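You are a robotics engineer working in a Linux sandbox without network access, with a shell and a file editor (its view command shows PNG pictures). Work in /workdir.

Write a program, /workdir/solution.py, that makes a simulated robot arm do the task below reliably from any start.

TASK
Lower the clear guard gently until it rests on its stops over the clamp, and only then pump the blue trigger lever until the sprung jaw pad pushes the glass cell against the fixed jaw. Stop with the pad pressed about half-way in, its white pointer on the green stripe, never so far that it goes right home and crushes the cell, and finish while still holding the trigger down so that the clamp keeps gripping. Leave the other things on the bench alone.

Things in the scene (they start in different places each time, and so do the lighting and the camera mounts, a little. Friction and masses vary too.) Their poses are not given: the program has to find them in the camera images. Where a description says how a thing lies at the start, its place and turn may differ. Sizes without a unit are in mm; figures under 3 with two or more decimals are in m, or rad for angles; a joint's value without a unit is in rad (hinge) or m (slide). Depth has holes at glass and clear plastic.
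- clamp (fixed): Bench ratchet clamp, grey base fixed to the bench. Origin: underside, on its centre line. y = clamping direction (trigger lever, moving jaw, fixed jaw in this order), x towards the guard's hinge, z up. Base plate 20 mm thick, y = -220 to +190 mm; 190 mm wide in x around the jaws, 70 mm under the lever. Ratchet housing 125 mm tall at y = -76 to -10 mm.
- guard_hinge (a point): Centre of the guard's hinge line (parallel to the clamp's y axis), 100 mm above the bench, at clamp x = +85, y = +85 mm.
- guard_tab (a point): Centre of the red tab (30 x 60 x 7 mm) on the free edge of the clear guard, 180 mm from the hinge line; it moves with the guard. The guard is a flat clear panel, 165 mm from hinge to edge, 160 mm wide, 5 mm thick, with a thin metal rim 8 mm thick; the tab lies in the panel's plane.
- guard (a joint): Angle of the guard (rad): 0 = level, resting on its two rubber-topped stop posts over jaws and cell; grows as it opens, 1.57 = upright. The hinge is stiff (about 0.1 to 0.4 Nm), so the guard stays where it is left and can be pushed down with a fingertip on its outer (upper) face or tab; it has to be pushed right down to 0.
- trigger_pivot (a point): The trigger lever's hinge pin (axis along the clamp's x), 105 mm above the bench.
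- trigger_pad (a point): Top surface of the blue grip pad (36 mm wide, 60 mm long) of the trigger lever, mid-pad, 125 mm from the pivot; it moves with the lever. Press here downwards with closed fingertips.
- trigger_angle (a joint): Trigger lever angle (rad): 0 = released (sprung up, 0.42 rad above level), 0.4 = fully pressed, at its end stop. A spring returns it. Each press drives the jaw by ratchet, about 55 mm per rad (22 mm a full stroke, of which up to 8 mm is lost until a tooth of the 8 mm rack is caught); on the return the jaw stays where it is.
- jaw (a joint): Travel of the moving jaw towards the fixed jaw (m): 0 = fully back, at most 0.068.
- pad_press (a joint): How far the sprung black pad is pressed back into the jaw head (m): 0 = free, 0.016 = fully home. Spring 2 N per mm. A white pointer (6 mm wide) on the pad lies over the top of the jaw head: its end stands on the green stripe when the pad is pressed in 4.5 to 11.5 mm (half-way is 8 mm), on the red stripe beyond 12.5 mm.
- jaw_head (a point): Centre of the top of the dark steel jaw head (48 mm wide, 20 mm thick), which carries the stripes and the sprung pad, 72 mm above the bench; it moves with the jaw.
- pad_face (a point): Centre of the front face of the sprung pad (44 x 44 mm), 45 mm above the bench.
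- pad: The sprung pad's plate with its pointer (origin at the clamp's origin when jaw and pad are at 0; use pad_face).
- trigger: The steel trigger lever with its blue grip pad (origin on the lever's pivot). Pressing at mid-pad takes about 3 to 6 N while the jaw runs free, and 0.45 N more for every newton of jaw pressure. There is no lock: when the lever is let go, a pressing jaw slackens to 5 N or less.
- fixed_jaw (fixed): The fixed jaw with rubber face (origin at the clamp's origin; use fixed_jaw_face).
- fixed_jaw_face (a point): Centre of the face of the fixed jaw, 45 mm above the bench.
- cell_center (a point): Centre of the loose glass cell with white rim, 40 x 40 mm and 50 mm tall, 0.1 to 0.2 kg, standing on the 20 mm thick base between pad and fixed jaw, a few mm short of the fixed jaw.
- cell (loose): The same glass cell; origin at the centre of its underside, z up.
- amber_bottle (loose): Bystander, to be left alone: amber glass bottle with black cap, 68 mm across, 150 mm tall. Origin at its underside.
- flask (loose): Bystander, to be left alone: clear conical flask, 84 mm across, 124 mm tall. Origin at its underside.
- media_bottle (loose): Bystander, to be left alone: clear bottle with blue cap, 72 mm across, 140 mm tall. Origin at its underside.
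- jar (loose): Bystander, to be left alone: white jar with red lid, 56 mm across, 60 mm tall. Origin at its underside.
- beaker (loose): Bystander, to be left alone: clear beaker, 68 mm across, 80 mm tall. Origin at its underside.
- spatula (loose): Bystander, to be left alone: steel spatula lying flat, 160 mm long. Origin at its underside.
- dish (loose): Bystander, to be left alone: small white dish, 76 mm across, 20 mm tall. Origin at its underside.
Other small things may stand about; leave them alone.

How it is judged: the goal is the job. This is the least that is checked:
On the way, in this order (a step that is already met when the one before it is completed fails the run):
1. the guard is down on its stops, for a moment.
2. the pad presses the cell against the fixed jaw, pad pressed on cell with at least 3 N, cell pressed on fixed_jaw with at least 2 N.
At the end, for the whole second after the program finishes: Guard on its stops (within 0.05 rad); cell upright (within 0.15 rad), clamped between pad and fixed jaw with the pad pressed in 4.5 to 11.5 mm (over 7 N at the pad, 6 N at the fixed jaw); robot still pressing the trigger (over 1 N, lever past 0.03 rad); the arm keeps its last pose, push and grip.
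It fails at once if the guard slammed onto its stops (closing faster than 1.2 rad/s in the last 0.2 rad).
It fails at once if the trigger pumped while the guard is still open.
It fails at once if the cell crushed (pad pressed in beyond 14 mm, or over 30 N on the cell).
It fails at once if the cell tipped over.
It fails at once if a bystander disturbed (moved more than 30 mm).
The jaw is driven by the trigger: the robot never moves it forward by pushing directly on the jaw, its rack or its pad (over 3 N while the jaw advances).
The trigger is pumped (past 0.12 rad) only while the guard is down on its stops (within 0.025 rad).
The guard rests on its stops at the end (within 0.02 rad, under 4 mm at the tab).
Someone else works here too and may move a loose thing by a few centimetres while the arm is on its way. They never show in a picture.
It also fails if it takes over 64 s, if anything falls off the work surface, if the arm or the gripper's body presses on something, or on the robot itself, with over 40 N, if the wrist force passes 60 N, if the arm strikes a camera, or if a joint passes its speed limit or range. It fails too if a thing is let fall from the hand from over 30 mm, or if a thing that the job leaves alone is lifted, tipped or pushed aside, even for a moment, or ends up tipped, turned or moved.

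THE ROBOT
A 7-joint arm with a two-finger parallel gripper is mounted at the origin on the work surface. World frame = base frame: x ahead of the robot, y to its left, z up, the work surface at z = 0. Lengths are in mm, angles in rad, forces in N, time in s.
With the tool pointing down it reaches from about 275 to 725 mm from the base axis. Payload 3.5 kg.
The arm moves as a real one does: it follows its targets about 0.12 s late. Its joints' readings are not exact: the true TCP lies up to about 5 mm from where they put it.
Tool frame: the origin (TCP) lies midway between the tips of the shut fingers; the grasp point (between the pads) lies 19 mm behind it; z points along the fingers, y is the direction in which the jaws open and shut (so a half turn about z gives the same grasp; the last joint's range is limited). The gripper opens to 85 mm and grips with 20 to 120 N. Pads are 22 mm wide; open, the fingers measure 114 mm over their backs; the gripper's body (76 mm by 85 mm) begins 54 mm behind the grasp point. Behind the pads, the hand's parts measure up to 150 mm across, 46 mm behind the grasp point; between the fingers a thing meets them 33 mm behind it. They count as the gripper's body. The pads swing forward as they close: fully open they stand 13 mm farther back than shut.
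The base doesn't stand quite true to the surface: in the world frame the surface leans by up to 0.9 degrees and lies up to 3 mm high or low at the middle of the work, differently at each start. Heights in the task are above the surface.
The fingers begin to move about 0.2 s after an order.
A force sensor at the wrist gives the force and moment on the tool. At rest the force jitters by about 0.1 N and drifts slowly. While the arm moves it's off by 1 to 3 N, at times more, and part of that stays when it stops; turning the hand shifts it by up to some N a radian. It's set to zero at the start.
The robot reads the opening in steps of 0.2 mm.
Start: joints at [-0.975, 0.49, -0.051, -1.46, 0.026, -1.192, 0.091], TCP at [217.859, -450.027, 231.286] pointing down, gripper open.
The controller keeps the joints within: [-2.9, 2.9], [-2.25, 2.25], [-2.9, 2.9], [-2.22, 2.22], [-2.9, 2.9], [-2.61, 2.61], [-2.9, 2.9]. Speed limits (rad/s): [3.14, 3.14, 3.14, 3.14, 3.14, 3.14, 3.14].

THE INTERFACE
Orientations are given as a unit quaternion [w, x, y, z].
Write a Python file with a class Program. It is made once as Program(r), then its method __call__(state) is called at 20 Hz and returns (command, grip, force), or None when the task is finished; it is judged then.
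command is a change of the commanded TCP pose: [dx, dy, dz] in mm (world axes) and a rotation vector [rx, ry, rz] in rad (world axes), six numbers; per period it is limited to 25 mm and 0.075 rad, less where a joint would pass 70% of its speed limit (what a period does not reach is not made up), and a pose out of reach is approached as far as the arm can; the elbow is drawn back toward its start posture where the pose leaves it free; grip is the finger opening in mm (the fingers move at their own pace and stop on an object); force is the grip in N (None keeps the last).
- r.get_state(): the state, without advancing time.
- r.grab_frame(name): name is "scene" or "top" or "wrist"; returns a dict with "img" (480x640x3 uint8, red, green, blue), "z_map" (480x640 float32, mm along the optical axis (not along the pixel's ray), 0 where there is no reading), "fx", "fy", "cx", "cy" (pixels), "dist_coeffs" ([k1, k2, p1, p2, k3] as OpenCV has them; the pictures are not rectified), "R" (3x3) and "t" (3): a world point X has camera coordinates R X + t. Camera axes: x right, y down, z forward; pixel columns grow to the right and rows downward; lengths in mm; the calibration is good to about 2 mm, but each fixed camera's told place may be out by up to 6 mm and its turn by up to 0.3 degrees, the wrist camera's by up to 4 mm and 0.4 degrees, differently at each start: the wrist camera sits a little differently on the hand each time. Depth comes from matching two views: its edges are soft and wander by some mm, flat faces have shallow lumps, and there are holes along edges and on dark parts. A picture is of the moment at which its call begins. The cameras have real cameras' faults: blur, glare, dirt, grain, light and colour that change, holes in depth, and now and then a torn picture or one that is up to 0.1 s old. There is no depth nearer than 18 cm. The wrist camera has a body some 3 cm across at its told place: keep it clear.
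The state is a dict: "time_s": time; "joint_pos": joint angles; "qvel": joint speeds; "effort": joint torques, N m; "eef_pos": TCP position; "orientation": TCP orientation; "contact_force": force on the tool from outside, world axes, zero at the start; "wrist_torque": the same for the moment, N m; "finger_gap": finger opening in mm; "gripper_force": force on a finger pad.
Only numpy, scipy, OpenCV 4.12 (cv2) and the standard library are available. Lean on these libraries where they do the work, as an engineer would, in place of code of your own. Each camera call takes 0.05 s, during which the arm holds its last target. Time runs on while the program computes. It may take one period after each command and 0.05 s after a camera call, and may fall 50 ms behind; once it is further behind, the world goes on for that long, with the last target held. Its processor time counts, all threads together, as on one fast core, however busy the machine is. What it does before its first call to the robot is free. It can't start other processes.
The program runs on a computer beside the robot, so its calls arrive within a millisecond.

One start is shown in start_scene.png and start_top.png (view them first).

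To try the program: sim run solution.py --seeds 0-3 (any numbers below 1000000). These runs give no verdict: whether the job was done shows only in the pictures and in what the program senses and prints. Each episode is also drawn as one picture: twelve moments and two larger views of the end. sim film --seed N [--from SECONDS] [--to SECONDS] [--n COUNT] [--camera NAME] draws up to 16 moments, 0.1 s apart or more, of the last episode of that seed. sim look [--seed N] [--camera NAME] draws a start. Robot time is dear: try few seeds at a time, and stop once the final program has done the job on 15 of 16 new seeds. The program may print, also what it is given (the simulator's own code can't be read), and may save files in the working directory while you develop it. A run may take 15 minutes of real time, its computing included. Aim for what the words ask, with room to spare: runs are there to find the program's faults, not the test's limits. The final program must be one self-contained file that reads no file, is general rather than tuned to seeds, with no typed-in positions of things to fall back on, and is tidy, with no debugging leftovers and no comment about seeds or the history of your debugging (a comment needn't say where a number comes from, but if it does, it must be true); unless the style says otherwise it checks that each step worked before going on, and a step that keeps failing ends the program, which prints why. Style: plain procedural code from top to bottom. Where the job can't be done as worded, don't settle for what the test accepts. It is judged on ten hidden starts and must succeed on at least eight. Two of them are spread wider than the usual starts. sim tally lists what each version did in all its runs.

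View /workdir/start_scene.png

View /workdir/start_top.png

```bash
cd /workdir; ls -la; sim --help; nproc; python3 -V
```

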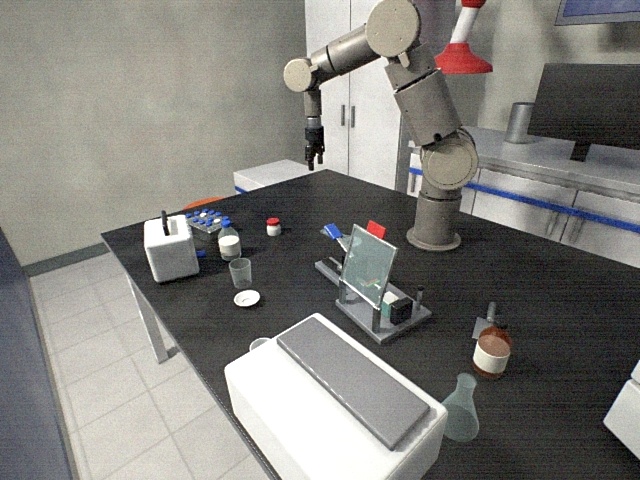

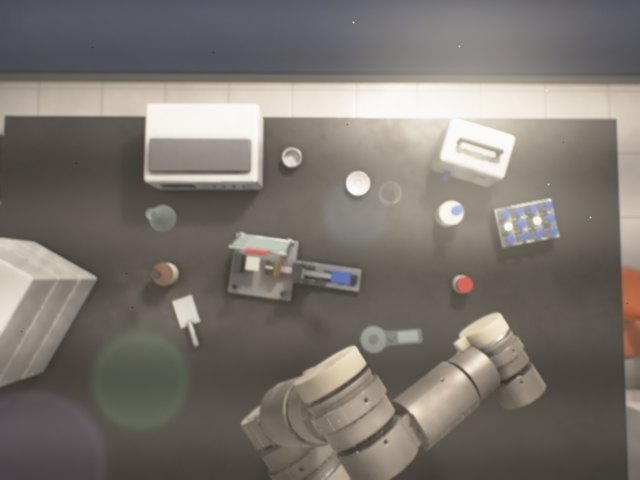

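```text
total 836
drwxr-xr-x  3 agent agent   4096 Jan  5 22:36 .
drwxr-xr-x 23 root  root    4096 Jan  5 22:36 ..
drwxr-xr-x  2 agent agent   4096 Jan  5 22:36 pics
-rw-r--r--  1 agent agent 572227 Jan  1  1970 start_scene.png
-rw-r--r--  1 agent agent 269006 Jan  1  1970 start_top.png
usage: sim [-h] {run,look,film,tally} ...

positional arguments:
  {run,look,film,tally}

options:
  -h, --help            show this help message and exit
4
Python 3.13.15
```

```bash
cd /workdir; for c in run look film tally; do sim $c --help; done; python3 -c "import matplotlib; print(matplotlib.__version__)"; python3 -c "import cv2, scipy; print(cv2.__version__, scipy.__version__)"; ls pics
```

```text
usage: sim run [-h] [--seeds SEEDS] [--film] program

positional arguments:
  program

options:
  -h, --help     show this help message and exit
  --seeds SEEDS
  --film
usage: sim look [-h] [--seed SEED] [--camera CAMERA]

options:
  -h, --help       show this help message and exit
  --seed SEED
  --camera CAMERA
usage: sim film [-h] [--seed SEED] [--from START] [--to STOP] [--n N]
                [--camera CAMERA]

options:
  -h, --help       show this help message and exit
  --seed SEED
  --from START
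  --to STOP
  --n N
  --camera CAMERA
usage: sim tally [-h] [program]

positional arguments:
  program

options:
  -h, --help  show this help message and exit
4.12.0 1.16.1
Traceback (most recent call last):
  File "<string>", line 1, in <module>
    import matplotlib; print(matplotlib.__version__)
    ^^^^^^^^^^^^^^^^^
ModuleNotFoundError: No module named 'matplotlib'
```

```bash
cd /workdir; mkdir -p data; cat > cap.py <<'E'
import numpy as np, pickle, time, os
class Program:
    def __init__(s, r):
        s.r=r
    def __call__(s, st):
        d={'st':st}
        for n in ('top','scene','wrist'):
            d[n]=[s.r.grab_frame(n) for _ in range(3)]
        key='%.3f'%d['top'][0]['t'][0]
        print(key, st)
        for n in ('top','scene','wrist'):
            f=d[n][0]; print(n,{k:v for k,v in f.items() if k not in('img','z_map')}, -np.array(f['R']).T@f['t'])
        pickle.dump(d,open('data/cap_%s.pkl'%key,'wb'))
        return None
E
time sim run cap.py --seeds 0-1; ls data pics
```

```text
seed 0: ran (1.75 s)
  peaks (forces smoothed over 0.04 s; joint_speed as a share of its limit): {'wrist_N': 0.06, 'joint_speed': 0.0}
  printed:
    -30.428 {'time_s': 0.0, 'joint_pos': array([-0.974508  ,  0.48994611, -0.04893647, -1.46664512,  0.02672244,
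           -1.19230496,  0.09110196]), 'qvel': array([ 0.00089489, -0.00079175,  0.00012142,  0.00039049,  0.00098496,
            0.00146016,  0.00030789]), 'effort': array([-4.52718657e-01, -7.46869564e+01, -7.46420743e+00,  2.30640228e+01,
           -2.00969901e+00, -6.74822646e-02,  2.68246959e-02]), 'eef_pos': array([ 217.34660094, -446.87583986,  229.03517012]), 'orientation': array([-0.0022896 ,  0.84756156, -0.53068581, -0.00259572]), 'contact_force': array([0., 0., 0.]), 'wrist_torque': array([-0.00143797, -0.00093013, -0.00216293]), 'gripper_force': 0.0, 'finger_gap': 85.44}
    top {'fx': 537.59, 'fy': 537.59, 'cx': 319.5, 'cy': 239.5, 'dist_coeffs': array([0., 0., 0., 0., 0.]), 'R': array([[-0.00735911, -0.99994742, -0.00714124],
           [-0.99825356,  0.00776488, -0.05856219],
           [ 0.05861456,  0.0066978 , -0.99825822]]), 't': array([ -30.42800411,  559.04155727, 1696.51329216])} [ 458.40092674  -46.13020375 1726.07974073]
    scene {'fx': 348.24, 'fy': 348.24, 'cx': 324.18, 'cy': 243.70000000000002, 'dist_coeffs': array([0., 0., 0., 0., 0.]), 'R': array([[-0.75876666,  0.65120345,  0.01439555],
           [ 0.34098738,  0.41594662, -0.84303975],
           [-0.55497817, -0.63476175, -0.53765858]]), 't': array([ 417.05997237,  -31.12919498, 1381.90900986])} [1093.99519487  618.54017557  710.74828432]
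    wrist {'fx': 232.45601317957164, 'fy': 232.36902800658982, 'cx': 328.91021416803954, 'cy': 244.18138385502473, 'dist_coeffs': array([0., 0., 0., 0., 0.]), 'R': array([[-0.89968219, -0.43653711, -0.00270477],
           [-0.42015058,  0.86419504,  0.27684006],
           [-0.11851351,  0.25020448, -0.96091221]]), 't': array([ 25.32106771, 440.62227465, 513.84462393])} [ 268.80614888 -498.29622641  371.84616173]
seed 1: ran (1.75 s)
  peaks (forces smoothed over 0.04 s; joint_speed as a share of its limit): {'wrist_N': 0.06, 'joint_speed': 0.0}
  printed:
    -6.708 {'time_s': 0.0, 'joint_pos': array([-0.97469157,  0.48994799, -0.04906758, -1.46019946,  0.0267011 ,
           -1.19231138,  0.09109906]), 'qvel': array([ 0.00068028, -0.00019625,  0.00198473,  0.00194538,  0.00055067,
            0.00021253,  0.00044861]), 'effort': array([ 5.41447812e-01, -7.47603957e+01, -6.92478280e+00,  2.73565941e+01,
           -1.94273397e+00,  3.45820612e-02,  2.63962623e-02]), 'eef_pos': array([ 218.87664119, -449.57942304,  231.01448789]), 'orientation': array([-8.28681098e-04,  8.47530687e-01, -5.30745676e-01,  2.73104564e-04]), 'contact_force': array([0., 0., 0.]), 'wrist_torque': array([ 0.0021344 , -0.00488341,  0.00144481]), 'gripper_force': 0.0, 'finger_gap': 85.44}
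    top {'fx': 537.59, 'fy': 537.59, 'cx': 319.5, 'cy': 239.5, 'dist_coeffs': array([0., 0., 0., 0., 0.]), 'R': array([[-0.02019724, -0.99979381, -0.00209966],
           [-0.99835693,  0.02028076, -0.05359224],
           [ 0.05362377,  0.00101379, -0.9985607 ]]), 't': array([  -6.70841217,  555.31857299, 1718.28990986])} [ 462.12946452  -19.71129619 1745.56344985]
    scene {'fx': 348.24, 'fy': 348.24, 'cx': 324.18, 'cy': 243.70000000000002, 'dist_coeffs': array([0., 0., 0., 0., 0.]), 'R': array([[-0.74147273,  0.67080224,  0.01557388],
           [ 0.33310615,  0.38814959, -0.85929052],
           [-0.582459  , -0.63195273, -0.51125068]]), 't': array([ 404.06425591,  -37.85662081, 1360.75583856])} [1104.7973873   603.58018477  656.86466824]
    wrist {'fx': 232.45601317957164, 'fy': 232.36902800658982, 'cx': 328.91021416803954, 'cy': 244.18138385502473, 'dist_coeffs': array([0., 0., 0., 0., 0.]), 'R': array([[-0.89973297, -0.43642847, -0.00328352],
           [-0.4209478 ,  0.86578242,  0.27059888],
           [-0.11525424,  0.24484892, -0.96268659]]), 't': array([ 25.71927729, 445.4116818 , 513.92793772])} [ 269.86792225 -500.23968071  374.3080804 ]
2 run
data:
cap_-30.428.pkl
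cap_-6.708.pkl

pics:

real	0m8.959s
user	0m0.031s
sys	0m0.004s
```

```bash
cd /workdir; for s in 1 2 3 4 5 6 7 8 9 10 11 12; do sim look --seed $s --camera top; done; ls pics; sim tally
```

```text
picture: /workdir/pics/look_1.png
picture: /workdir/pics/look_2.png
picture: /workdir/pics/look_3.png
picture: /workdir/pics/look_4.png
picture: /workdir/pics/look_5.png
picture: /workdir/pics/look_6.png
picture: /workdir/pics/look_7.png
picture: /workdir/pics/look_8.png
picture: /workdir/pics/look_9.png
picture: /workdir/pics/look_10.png
picture: /workdir/pics/look_11.png
picture: /workdir/pics/look_12.png
look_1.png
look_10.png
look_11.png
look_12.png
look_2.png
look_3.png
look_4.png
look_5.png
look_6.png
look_7.png
look_8.png
look_9.png
version 1, cap.py: 2 runs, on seeds 0-1; peak wrist force 0 N, highest fall 0 mm, largest shift of a thing to be left alone 0 mm
The program as it stands hasn't run.
```

```bash
cd /workdir; python3 -c "
import cv2,numpy as np
I=[cv2.imread('pics/look_%d.png'%i) for i in range(1,13)]
print(I[0].shape)
I=[i[80:420,80:560] for i in I]
cv2.imwrite('m.png',np.vstack([np.hstack(I[k*4:k*4+4]) for k in range(3)]))"
```

View /workdir/m.png

```text
(480, 640, 3)
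```

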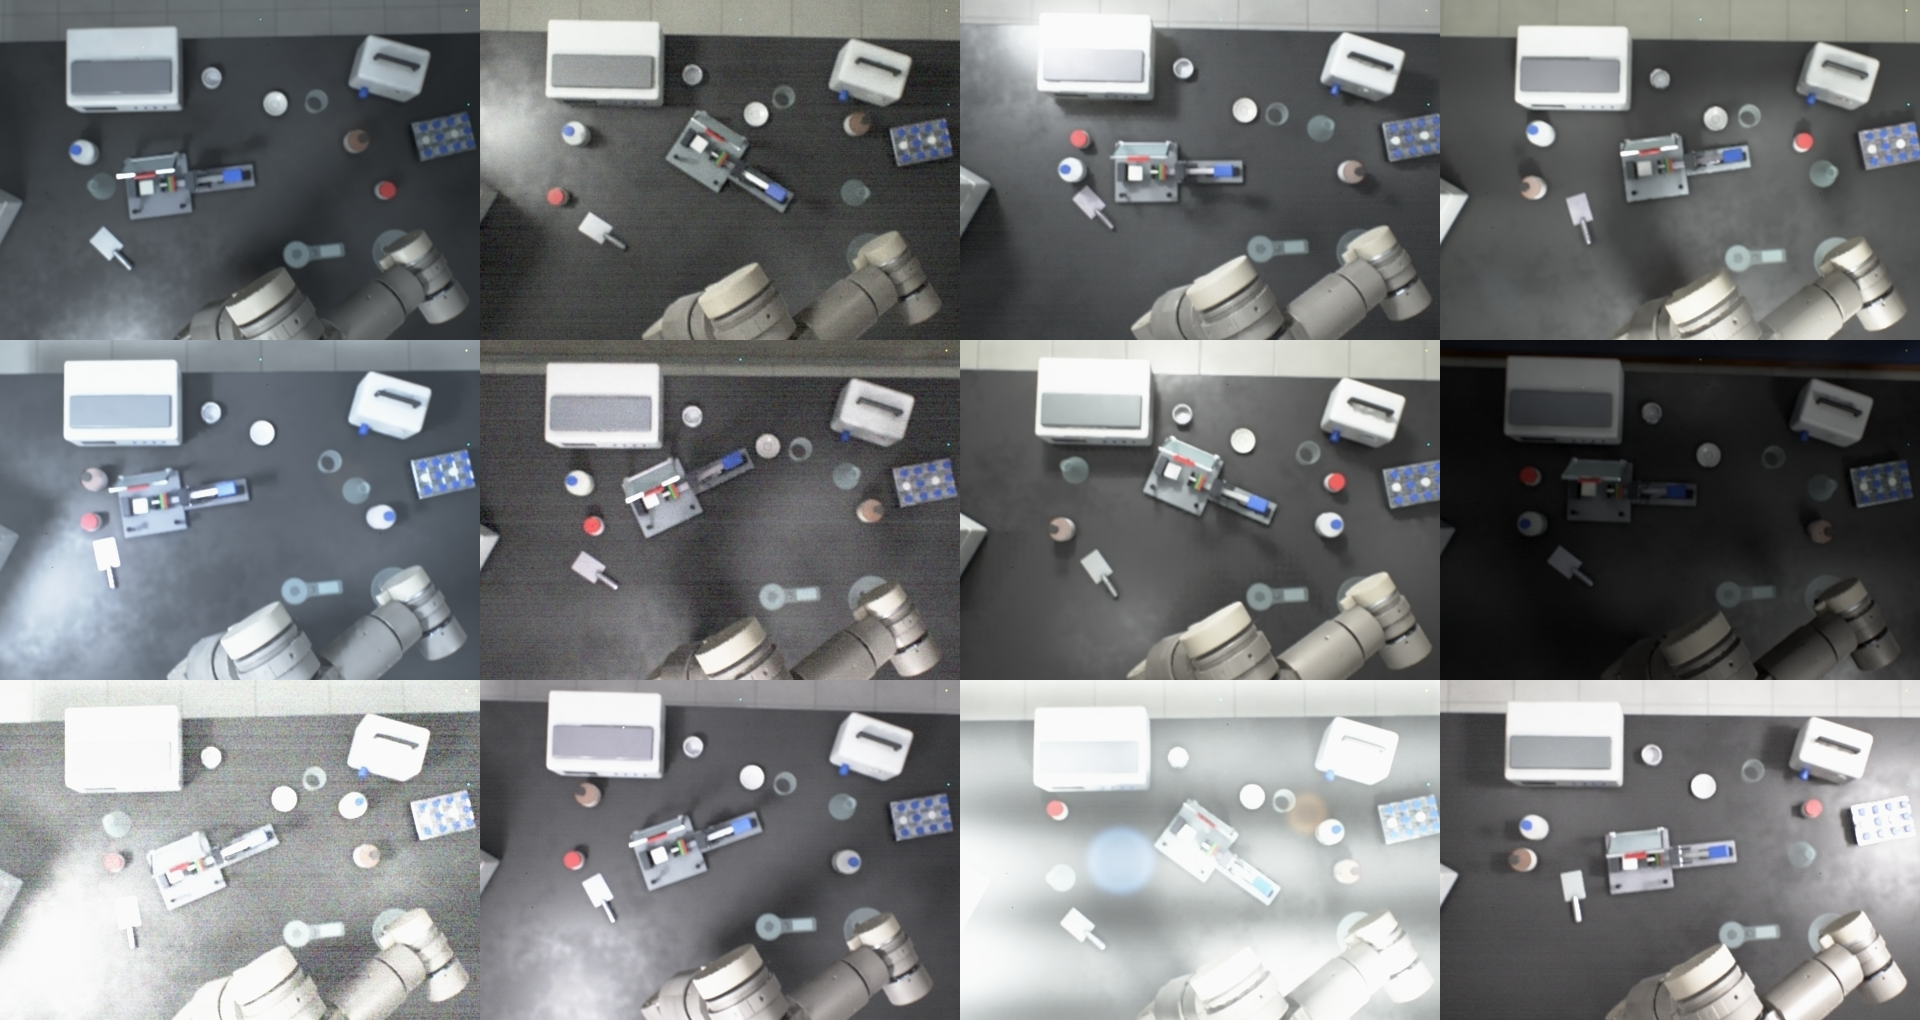

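```bash
cd /workdir; cat > u.py <<'E'
import numpy as np, cv2, pickle, glob
def cloud(f):
    z=f['z_map']; v,u=np.mgrid[:480,:640]
    P=np.stack([(u-f['cx'])/f['fx']*z,(v-f['cy'])/f['fy']*z,z],-1)
    W=(P-f['t'])@f['R']; W[z<=0]=np.nan
    return W
def hm(f,lo=-20,hi=200):
    h=cloud(f)[...,2]
    im=cv2.applyColorMap(np.clip(np.nan_to_num((h-lo)/(hi-lo))*255,0,255).astype(np.uint8),cv2.COLORMAP_TURBO)
    im[np.isnan(h)]=0
    return im
E
python3 -c "
from u import *
rows=[]
for p in glob.glob('data/cap*'):
    d=pickle.load(open(p,'rb'))
    r=[]
    for n,sl in(('top',np.s_[190:340,180:380]),('scene',np.s_[200:350,280:480])):
        f=d[n][0]
        r+=[cv2.resize(x[sl],None,fx=2.4,fy=2.4,interpolation=0) for x in (f['img'][...,::-1],hm(f))]
    rows.append(np.hstack(r))
cv2.imwrite('m.png',np.vstack(rows))"
```

View /workdir/m.png

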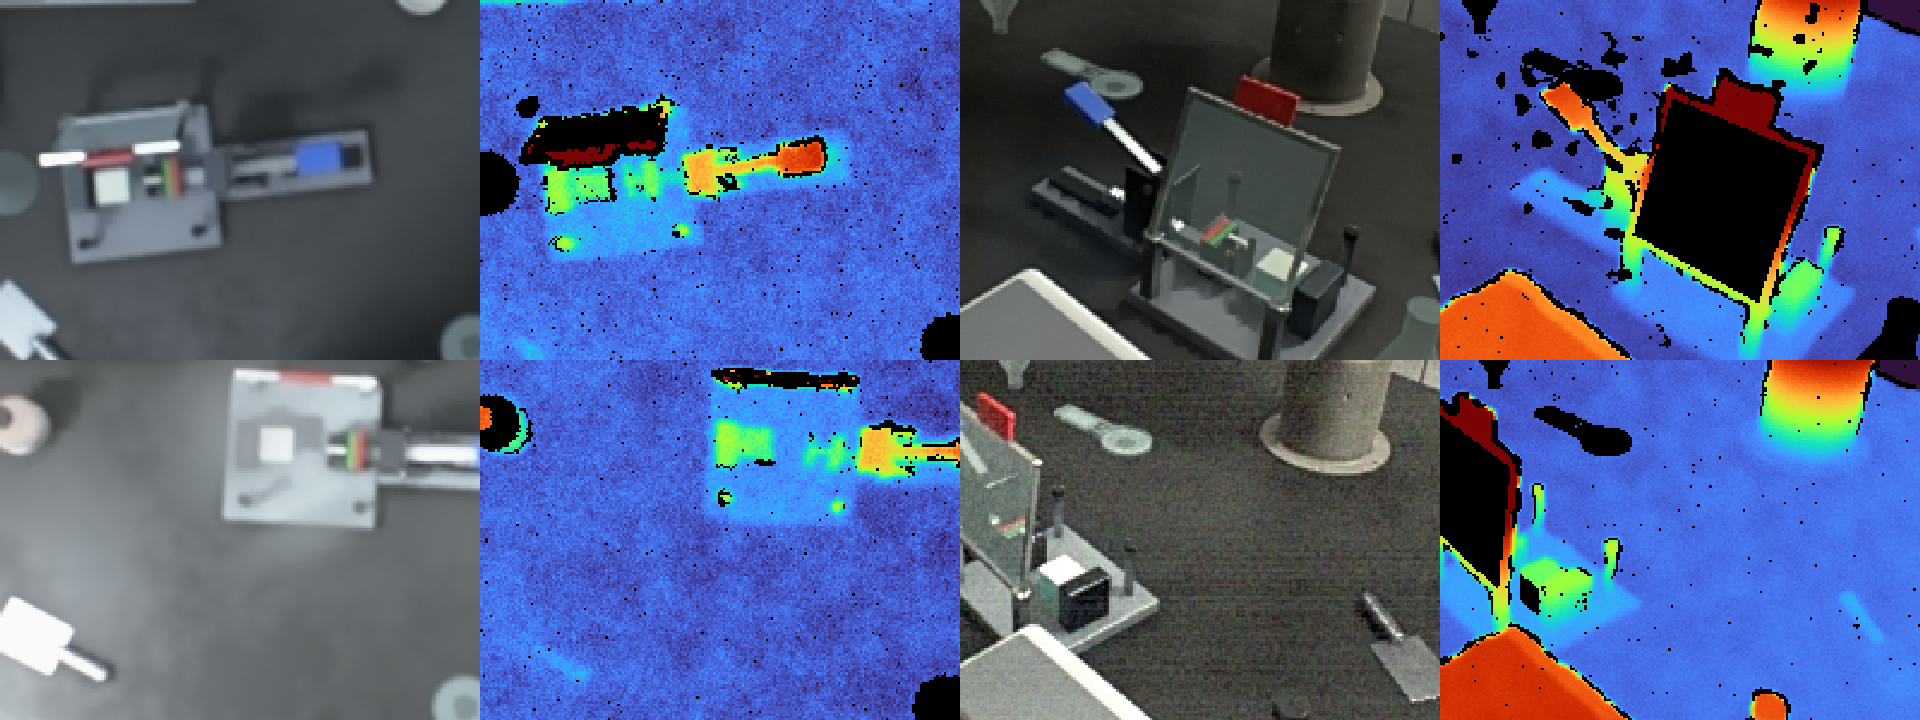

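```bash
cd /workdir; cat > dev1.py <<'E'
import numpy as np, cv2, pickle
from scipy.spatial.transform import Rotation as Rot
def cloud(f):
    v,u=np.nonzero(f['z_map']>0); z=f['z_map'][v,u]
    P=np.stack([(u-f['cx'])/f['fx']*z,(v-f['cy'])/f['fy']*z,z],-1)
    return (P-f['t'])@f['R']
def bench(P):
    Q=P[(P[:,0]>150)&(P[:,0]<850)&(abs(P[:,1])<550)&(abs(P[:,2])<35)][::7]
    A=np.c_[Q[:,:2],np.ones(len(Q))]; c=np.array([0,0,np.median(Q[:,2])])
    for tol in (15,10,7): 
        k=abs(A@c-Q[:,2])<tol; c=np.linalg.lstsq(A[k],Q[k,2],rcond=None)[0]
    return c
def coarse(f):
    P=cloud(f); c=bench(P); h=P[:,2]-P[:,:2]@c[:2]-c[2]
    S=5; ij=np.round((P[:,:2]-[0,-650])/S).astype(int); sh=(220,260)
    k=(ij>=0).all(1)&(ij<sh).all(1)
    H=np.zeros(sh,np.float32); N=H.copy(); np.add.at(H,tuple(ij[k].T),h[k]); np.add.at(N,tuple(ij[k].T),1)
    H/=np.maximum(N,1)
    g=(np.mgrid[-50:51,-50:51]*S).astype(float)
    bands=[(-12,10),(10,32),(50,90),(105,140),(130,185)]
    L=np.dstack([((H>a)&(H<b)&(N>0)) for a,b in bands]).astype(np.float32)
    best=(-1,)
    for yaw in np.radians(np.arange(-90,90,4)):
        x=np.cos(yaw)*g[0]+np.sin(yaw)*g[1]; y=-np.sin(yaw)*g[0]+np.cos(yaw)*g[1]
        B=lambda a,b,c,d:(x>a)&(x<b)&(y>c)&(y<d)
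        T=[(B(-120,60,-35,215)|B(-60,60,-245,0))&~(B(-95,95,-10,190)|B(-35,35,-220,0)),B(-95,-32,-10,190),B(-25,25,110,180),B(-28,28,-70,-10),B(-18,18,-200,-145)]
        s=sum(cv2.matchTemplate(L[...,i].copy(),(t/t.sum()).astype(np.float32),cv2.TM_CCORR) for i,t in enumerate(T))/5
        _,m,_,loc=cv2.minMaxLoc(s)
        if m>best[0]: best=(m,(loc[1]+50)*S,(loc[0]+50)*S-650,yaw)
    return best,c
class Program:
    def __init__(s,r): s.r=r; s.g=s.run(); s.log=[]
    def __call__(s,st): s.log.append(st); return next(s.g,None)
    def move(s,p,R,T):
        n=int(T*20); dp=p-s.p; dr=(R*s.R.inv()).as_rotvec()
        u=np.linspace(0,1,n+1); u=u*u*(3-2*u)
        for d in np.diff(u): yield (np.r_[dp*d,dr*d],0,60)
        s.p=p; s.R=R
        for _ in range(10): yield (np.zeros(6),0,60)
        st=s.r.get_state(); print(p.round(1),(st['eef_pos']-p).round(1),(Rot.from_quat(st['orientation'],scalar_first=True)*R.inv()).as_rotvec().round(3),st['contact_force'].round(1),st['joint_pos'].round(2))
    def run(s):
        r=s.r; st=r.get_state(); s.p=st['eef_pos']; s.R=Rot.from_quat(st['orientation'],scalar_first=True)
        d={n:r.grab_frame(n) for n in('top','scene')}
        b,c=coarse(d['top']); print(b,c,r.get_state()['time_s'])
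        C=Rot.from_euler('z',b[3]); o=np.array([b[1],b[2],0.]); D=C*Rot.from_euler('x',np.pi)
        d['b']=b; d['w']=[]
        for p,T in(((-60,-220,330),2.5),((-90,-60,260),1.5),((-110,60,330),1.5),((110,85,340),1.5),((0,-175,340),1.5),((0,-175,190),1.5)):
            yield from s.move(o+C.apply(p),D,T)
            d['w'].append((r.get_state(),[r.grab_frame('wrist') for _ in range(2)]))
        d['log']=s.log
        pickle.dump(d,open('data/d1_%d.pkl'%b[1],'wb'))
E
python3 -c "
from dev1 import *; import glob,time
for p in glob.glob('data/cap*'):
    t=time.time(); print(coarse(pickle.load(open(p,'rb'))['top'][0]),time.time()-t)
"; sim run dev1.py --seeds 1-1; ls data pics
```

```text
((0.747447669506073, 485, 160, np.float64(0.10471975511965978)), array([-1.27657526e-02,  4.84945827e-03,  1.14447228e+01])) 0.22814631462097168
((0.7496019601821899, 595, -80, np.float64(-0.10471975511965978)), array([1.19580603e-03, 9.51927158e-03, 2.20295427e+00])) 0.18890094757080078
seed 1: ran (15.23 s, 0.23 s of it while the program computed)
  peaks (forces smoothed over 0.04 s; joint_speed as a share of its limit): {'wrist_N': 0.98, 'joint_speed': 0.29}
  printed:
    (0.747447669506073, 485, 160, np.float64(0.10471975511965978)) [-1.27657526e-02  4.84945827e-03  1.14447228e+01] 0.3333
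    [448.3 -65.1 330. ] [-1.1 -0.8  0.3] [-0.002 -0.    -0.001] [ 1.5  4.9 -0.1] [-0.14  0.25  0.16 -1.49 -0.04 -1.41 -0.08]
    [401.8  90.9 260. ] [-1.1 -0.7  0.1] [-0.002 -0.    -0.002] [1.6 4.8 0.1] [ 0.33  0.24  0.03 -1.73 -0.01 -1.17  0.27]
    [369.3 208.2 330. ] [-0.9 -0.7  0.3] [-0.002 -0.001 -0.001] [1.3 4.7 0. ] [ 0.63  0.22  0.02 -1.53 -0.01 -1.39  0.55]
    [585.5 256.  340. ] [-1.  -0.3  0.2] [-0.001 -0.    -0.001] [1.5 5.  0.1] [ 0.4   0.75  0.32 -0.62 -0.22 -1.79  0.48]
    [503.3 -14.  340. ] [-1.  -0.2  1. ] [-0.002 -0.002 -0.   ] [ 1.7  4.7 -0.2] [ 0.07  0.41  0.02 -1.23 -0.01 -1.5  -0.01]
    [503.3 -14.  190. ] [-1.1 -0.5  0.4] [-0.002 -0.001 -0.001] [ 2.   4.9 -0.2] [ 0.11  0.53 -0.05 -1.52  0.02 -1.09 -0.04]
seed 1 drawn, picture: /workdir/pics/film_3_1.png
1 run
data:
cap_-30.428.pkl
cap_-6.708.pkl
d1_485.pkl

pics:
film_3_1.png
look_1.png
look_10.png
look_11.png
look_12.png
look_2.png
look_3.png
look_4.png
look_5.png
look_6.png
look_7.png
look_8.png
look_9.png
```

```bash
cd /workdir; python3 -c "
from u import *
d=pickle.load(open('data/d1_485.pkl','rb'))
I=[np.vstack([w[1][0]['img'][...,::-1],hm(w[1][0])]) for w in d['w']]
cv2.imwrite('m.png',np.hstack(I[:3]));cv2.imwrite('m2.png',np.hstack(I[3:]))
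for s in d['log'][::6]: print(round(s['time_s'],2),s['contact_force'].round(2),s['wrist_torque'].round(3))
"
```

View /workdir/m.png

View /workdir/m2.png

```text
0.0 [0. 0. 0.] [ 0.002 -0.005  0.001]
0.63 [-0.4   0.04 -0.88] [-0.019  0.008  0.001]
0.93 [-0.65  0.13 -0.66] [-0.01   0.015  0.007]
1.23 [ 0.42  1.39 -0.06] [0.002 0.016 0.022]
1.53 [0.63 2.5  0.28] [0.01 0.   0.04]
1.83 [2.02 3.3  2.55] [ 0.01  -0.024  0.044]
2.13 [ 0.23  5.58 -0.48] [ 0.032 -0.007  0.057]
2.43 [1.02 3.28 0.02] [ 0.05  -0.     0.078]
2.73 [1.48 4.63 0.58] [ 0.056 -0.02   0.085]
3.03 [1.79 4.67 0.09] [ 0.016 -0.001  0.089]
3.33 [ 1.5   4.94 -0.08] [ 0.032 -0.008  0.079]
3.73 [ 2.37  4.76 -0.11] [ 0.    -0.036  0.08 ]
4.03 [ 1.5   5.95 -0.57] [ 0.014 -0.006  0.091]
4.33 [1.3  4.22 0.96] [0.026 0.    0.084]
4.63 [ 3.14  5.05 -0.08] [ 0.042 -0.001  0.08 ]
4.93 [ 1.16  5.06 -0.27] [0.055 0.01  0.082]
5.23 [1.85 5.55 0.12] [ 0.025 -0.008  0.092]
5.63 [1.6  4.88 0.17] [0.011 0.003 0.086]
5.93 [ 1.68  4.67 -0.6 ] [ 0.011 -0.004  0.087]
6.23 [1.14 5.75 0.16] [ 0.02  -0.005  0.093]
6.53 [ 1.78  5.16 -0.07] [ 0.038 -0.     0.091]
6.83 [ 1.17  5.49 -1.41] [0.043 0.007 0.091]
7.13 [1.12 5.37 0.35] [0.061 0.007 0.079]
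7.43 [1.49 4.72 0.21] [ 0.02  -0.004  0.085]
7.83 [0.33 4.85 0.59] [-0.003  0.036  0.082]
8.13 [1.67 5.1  0.04] [0.027 0.024 0.089]
8.43 [1.8  5.08 0.18] [0.028 0.003 0.085]
8.73 [ 2.47  4.42 -0.53] [ 0.033 -0.027  0.086]
9.03 [ 1.91  4.65 -0.46] [ 0.036 -0.04   0.085]
9.33 [1.46 5.03 0.42] [ 0.032 -0.015  0.084]
9.63 [1.51 4.97 0.1 ] [ 0.029 -0.002  0.083]
10.03 [ 2.23  5.18 -0.22] [ 0.073 -0.019  0.087]
10.33 [ 2.95  4.24 -0.28] [ 0.055 -0.011  0.088]
10.63 [ 2.06  4.49 -1.16] [ 0.018 -0.006  0.092]
10.93 [2.01 5.22 1.34] [-0.     0.002  0.083]
11.23 [1.29 4.66 0.35] [-0.028  0.016  0.082]
11.53 [ 1.83  4.54 -0.07] [0.023 0.    0.081]
11.93 [1.74 4.54 0.32] [ 0.035 -0.003  0.077]
12.23 [1.25 5.74 0.76] [ 0.031 -0.002  0.084]
12.53 [1.33 4.54 0.92] [ 0.026 -0.002  0.085]
12.83 [2.18 4.85 0.25] [ 0.022 -0.005  0.081]
13.13 [1.96 5.81 0.76] [ 0.032 -0.013  0.079]
13.43 [ 1.5   4.85 -0.08] [ 0.031 -0.001  0.082]
13.73 [1.68 5.04 0.13] [0.033 0.001 0.088]
```

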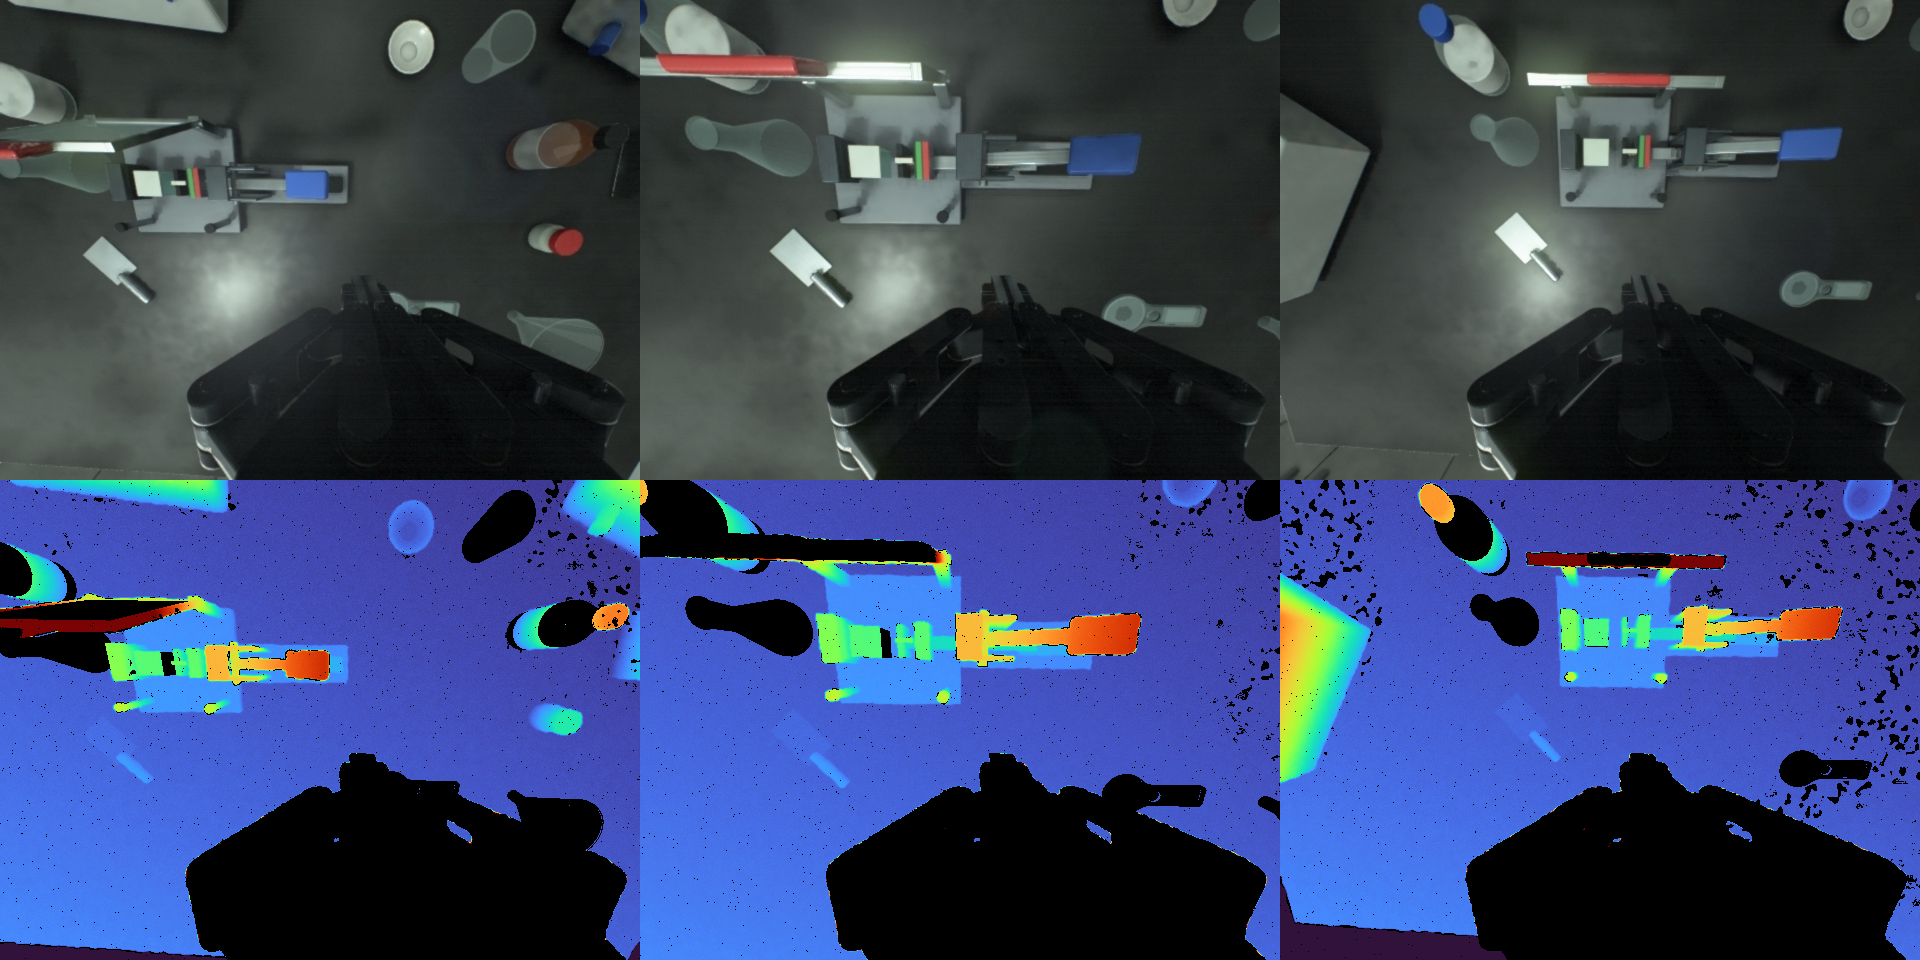

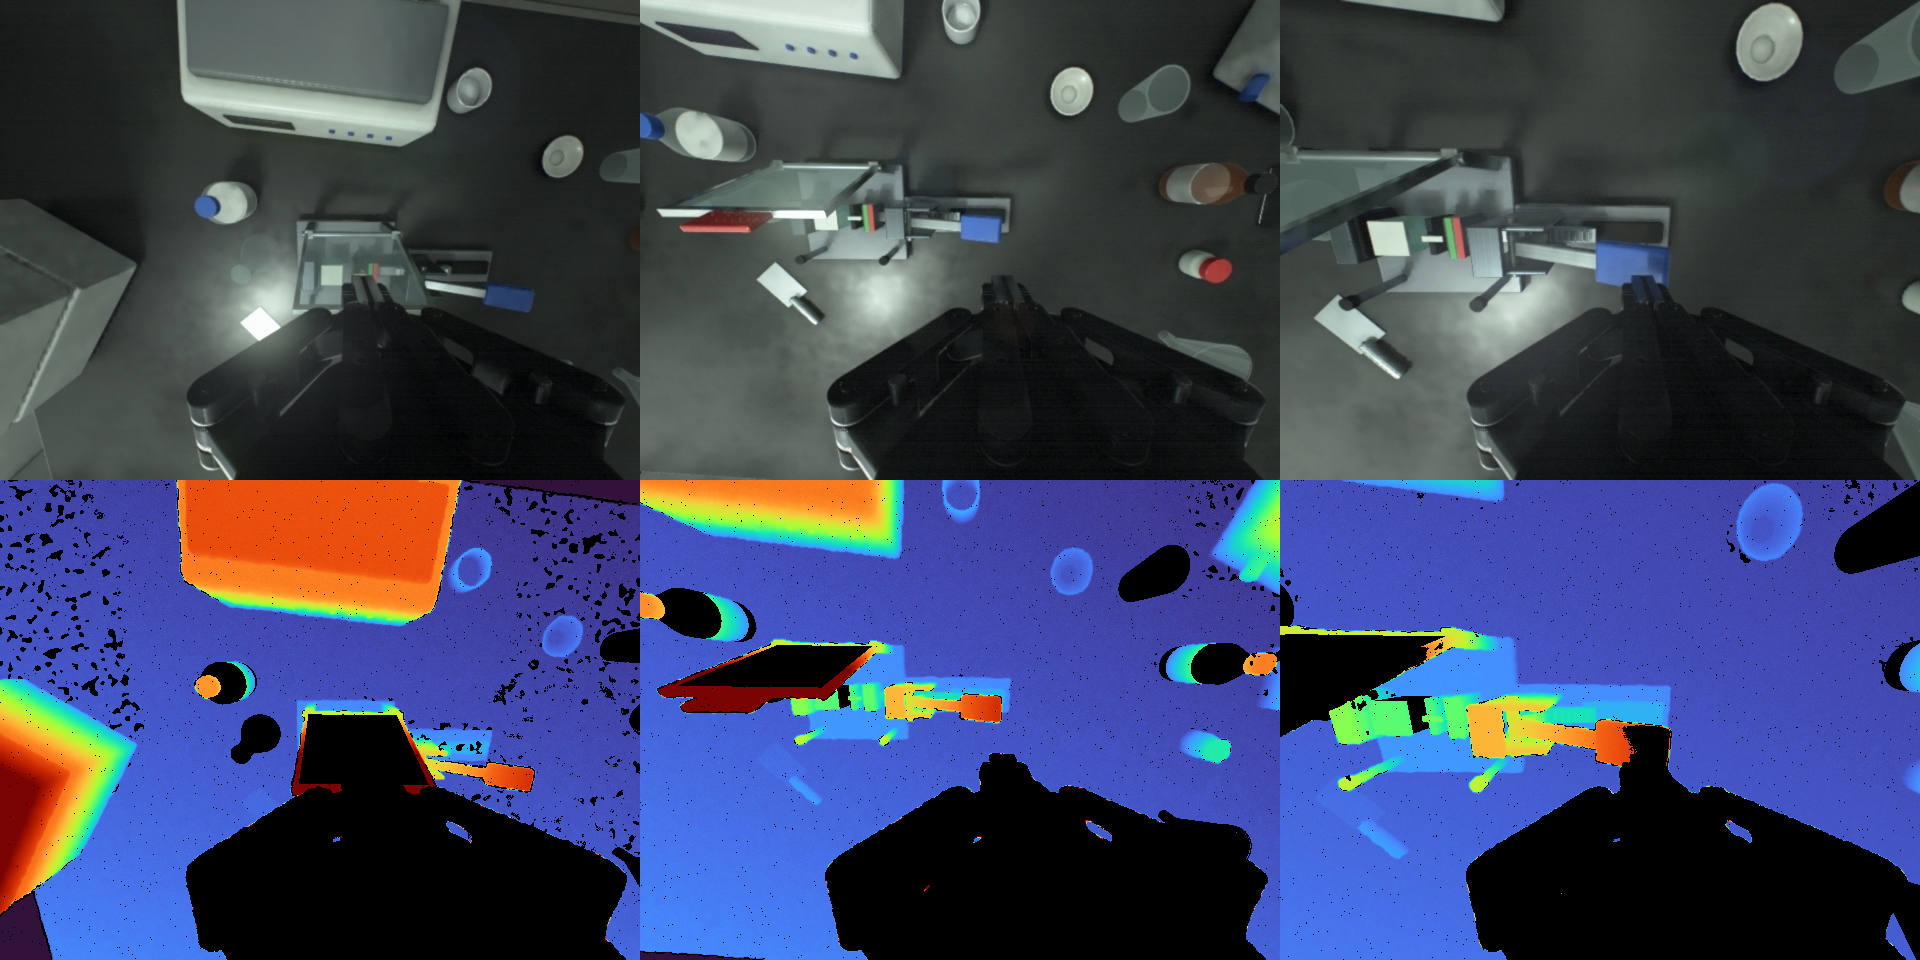

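```bash
cd /workdir; cat > v1.py <<'E'
from u import *
import dev1
from scipy.spatial.transform import Rotation as Rot
d=pickle.load(open('data/d1_485.pkl','rb')); b=d['b']
S=4
out=[]
for wi in (1,):
    f=d['w'][wi][1][0]; W=cloud(f); k=~np.isnan(W[...,0]); P=W[k]; col=f['img'][k][:,::-1]
    c=dev1.bench(P); print(c)
    n=np.array([-c[0],-c[1],1]); R=Rot.align_vectors([n],[[0,0,1]])[0]*Rot.from_euler('z',b[3])
    Q=R.inv().apply(P-[b[1],b[2],c@[b[1],b[2],1]])
    col=np.clip(col*1.5,0,255)
    def draw(a,bb,H,off,k):
        im=np.full((H*S,470*S,3),255,np.uint8)
        for g in range(-250,250,10):
            cl=(200,200,200) if g%50 else (255,120,120)
            cv2.line(im,((g+240)*S,0),((g+240)*S,H*S),cl); cv2.line(im,(0,(off-g)*S),(470*S,(off-g)*S),cl)
            if g%50==0: cv2.putText(im,str(g),((g+240)*S,12),0,.5,(0,0,0)); cv2.putText(im,str(g),(0,(off-g)*S),0,.5,(0,0,0))
        for i in np.nonzero(k)[0][np.argsort(Q[k,2])]: cv2.circle(im,(int((a[i]+240)*S),int((off-bb[i])*S)),2,col[i].tolist(),-1)
        return im
    out+=[draw(Q[:,1],Q[:,0],220,110,Q[:,2]>10),draw(Q[:,1],Q[:,2],190,180,abs(Q[:,0])<14)]
cv2.imwrite('m.png',np.vstack(out))
cv2.imwrite('m2.png',np.hstack([cv2.resize(d['w'][1][1][0]['img'][120:200,200:320,::-1],None,fx=8,fy=8,interpolation=2),cv2.resize(d['w'][5][1][0]['img'][200:280,90:210,::-1],None,fx=8,fy=8,interpolation=2)]))
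E
python3 v1.py
```

View /workdir/m.png

View /workdir/m2.png

```text
[-1.76746749e-02  5.74654805e-03  7.64063383e+00]
```

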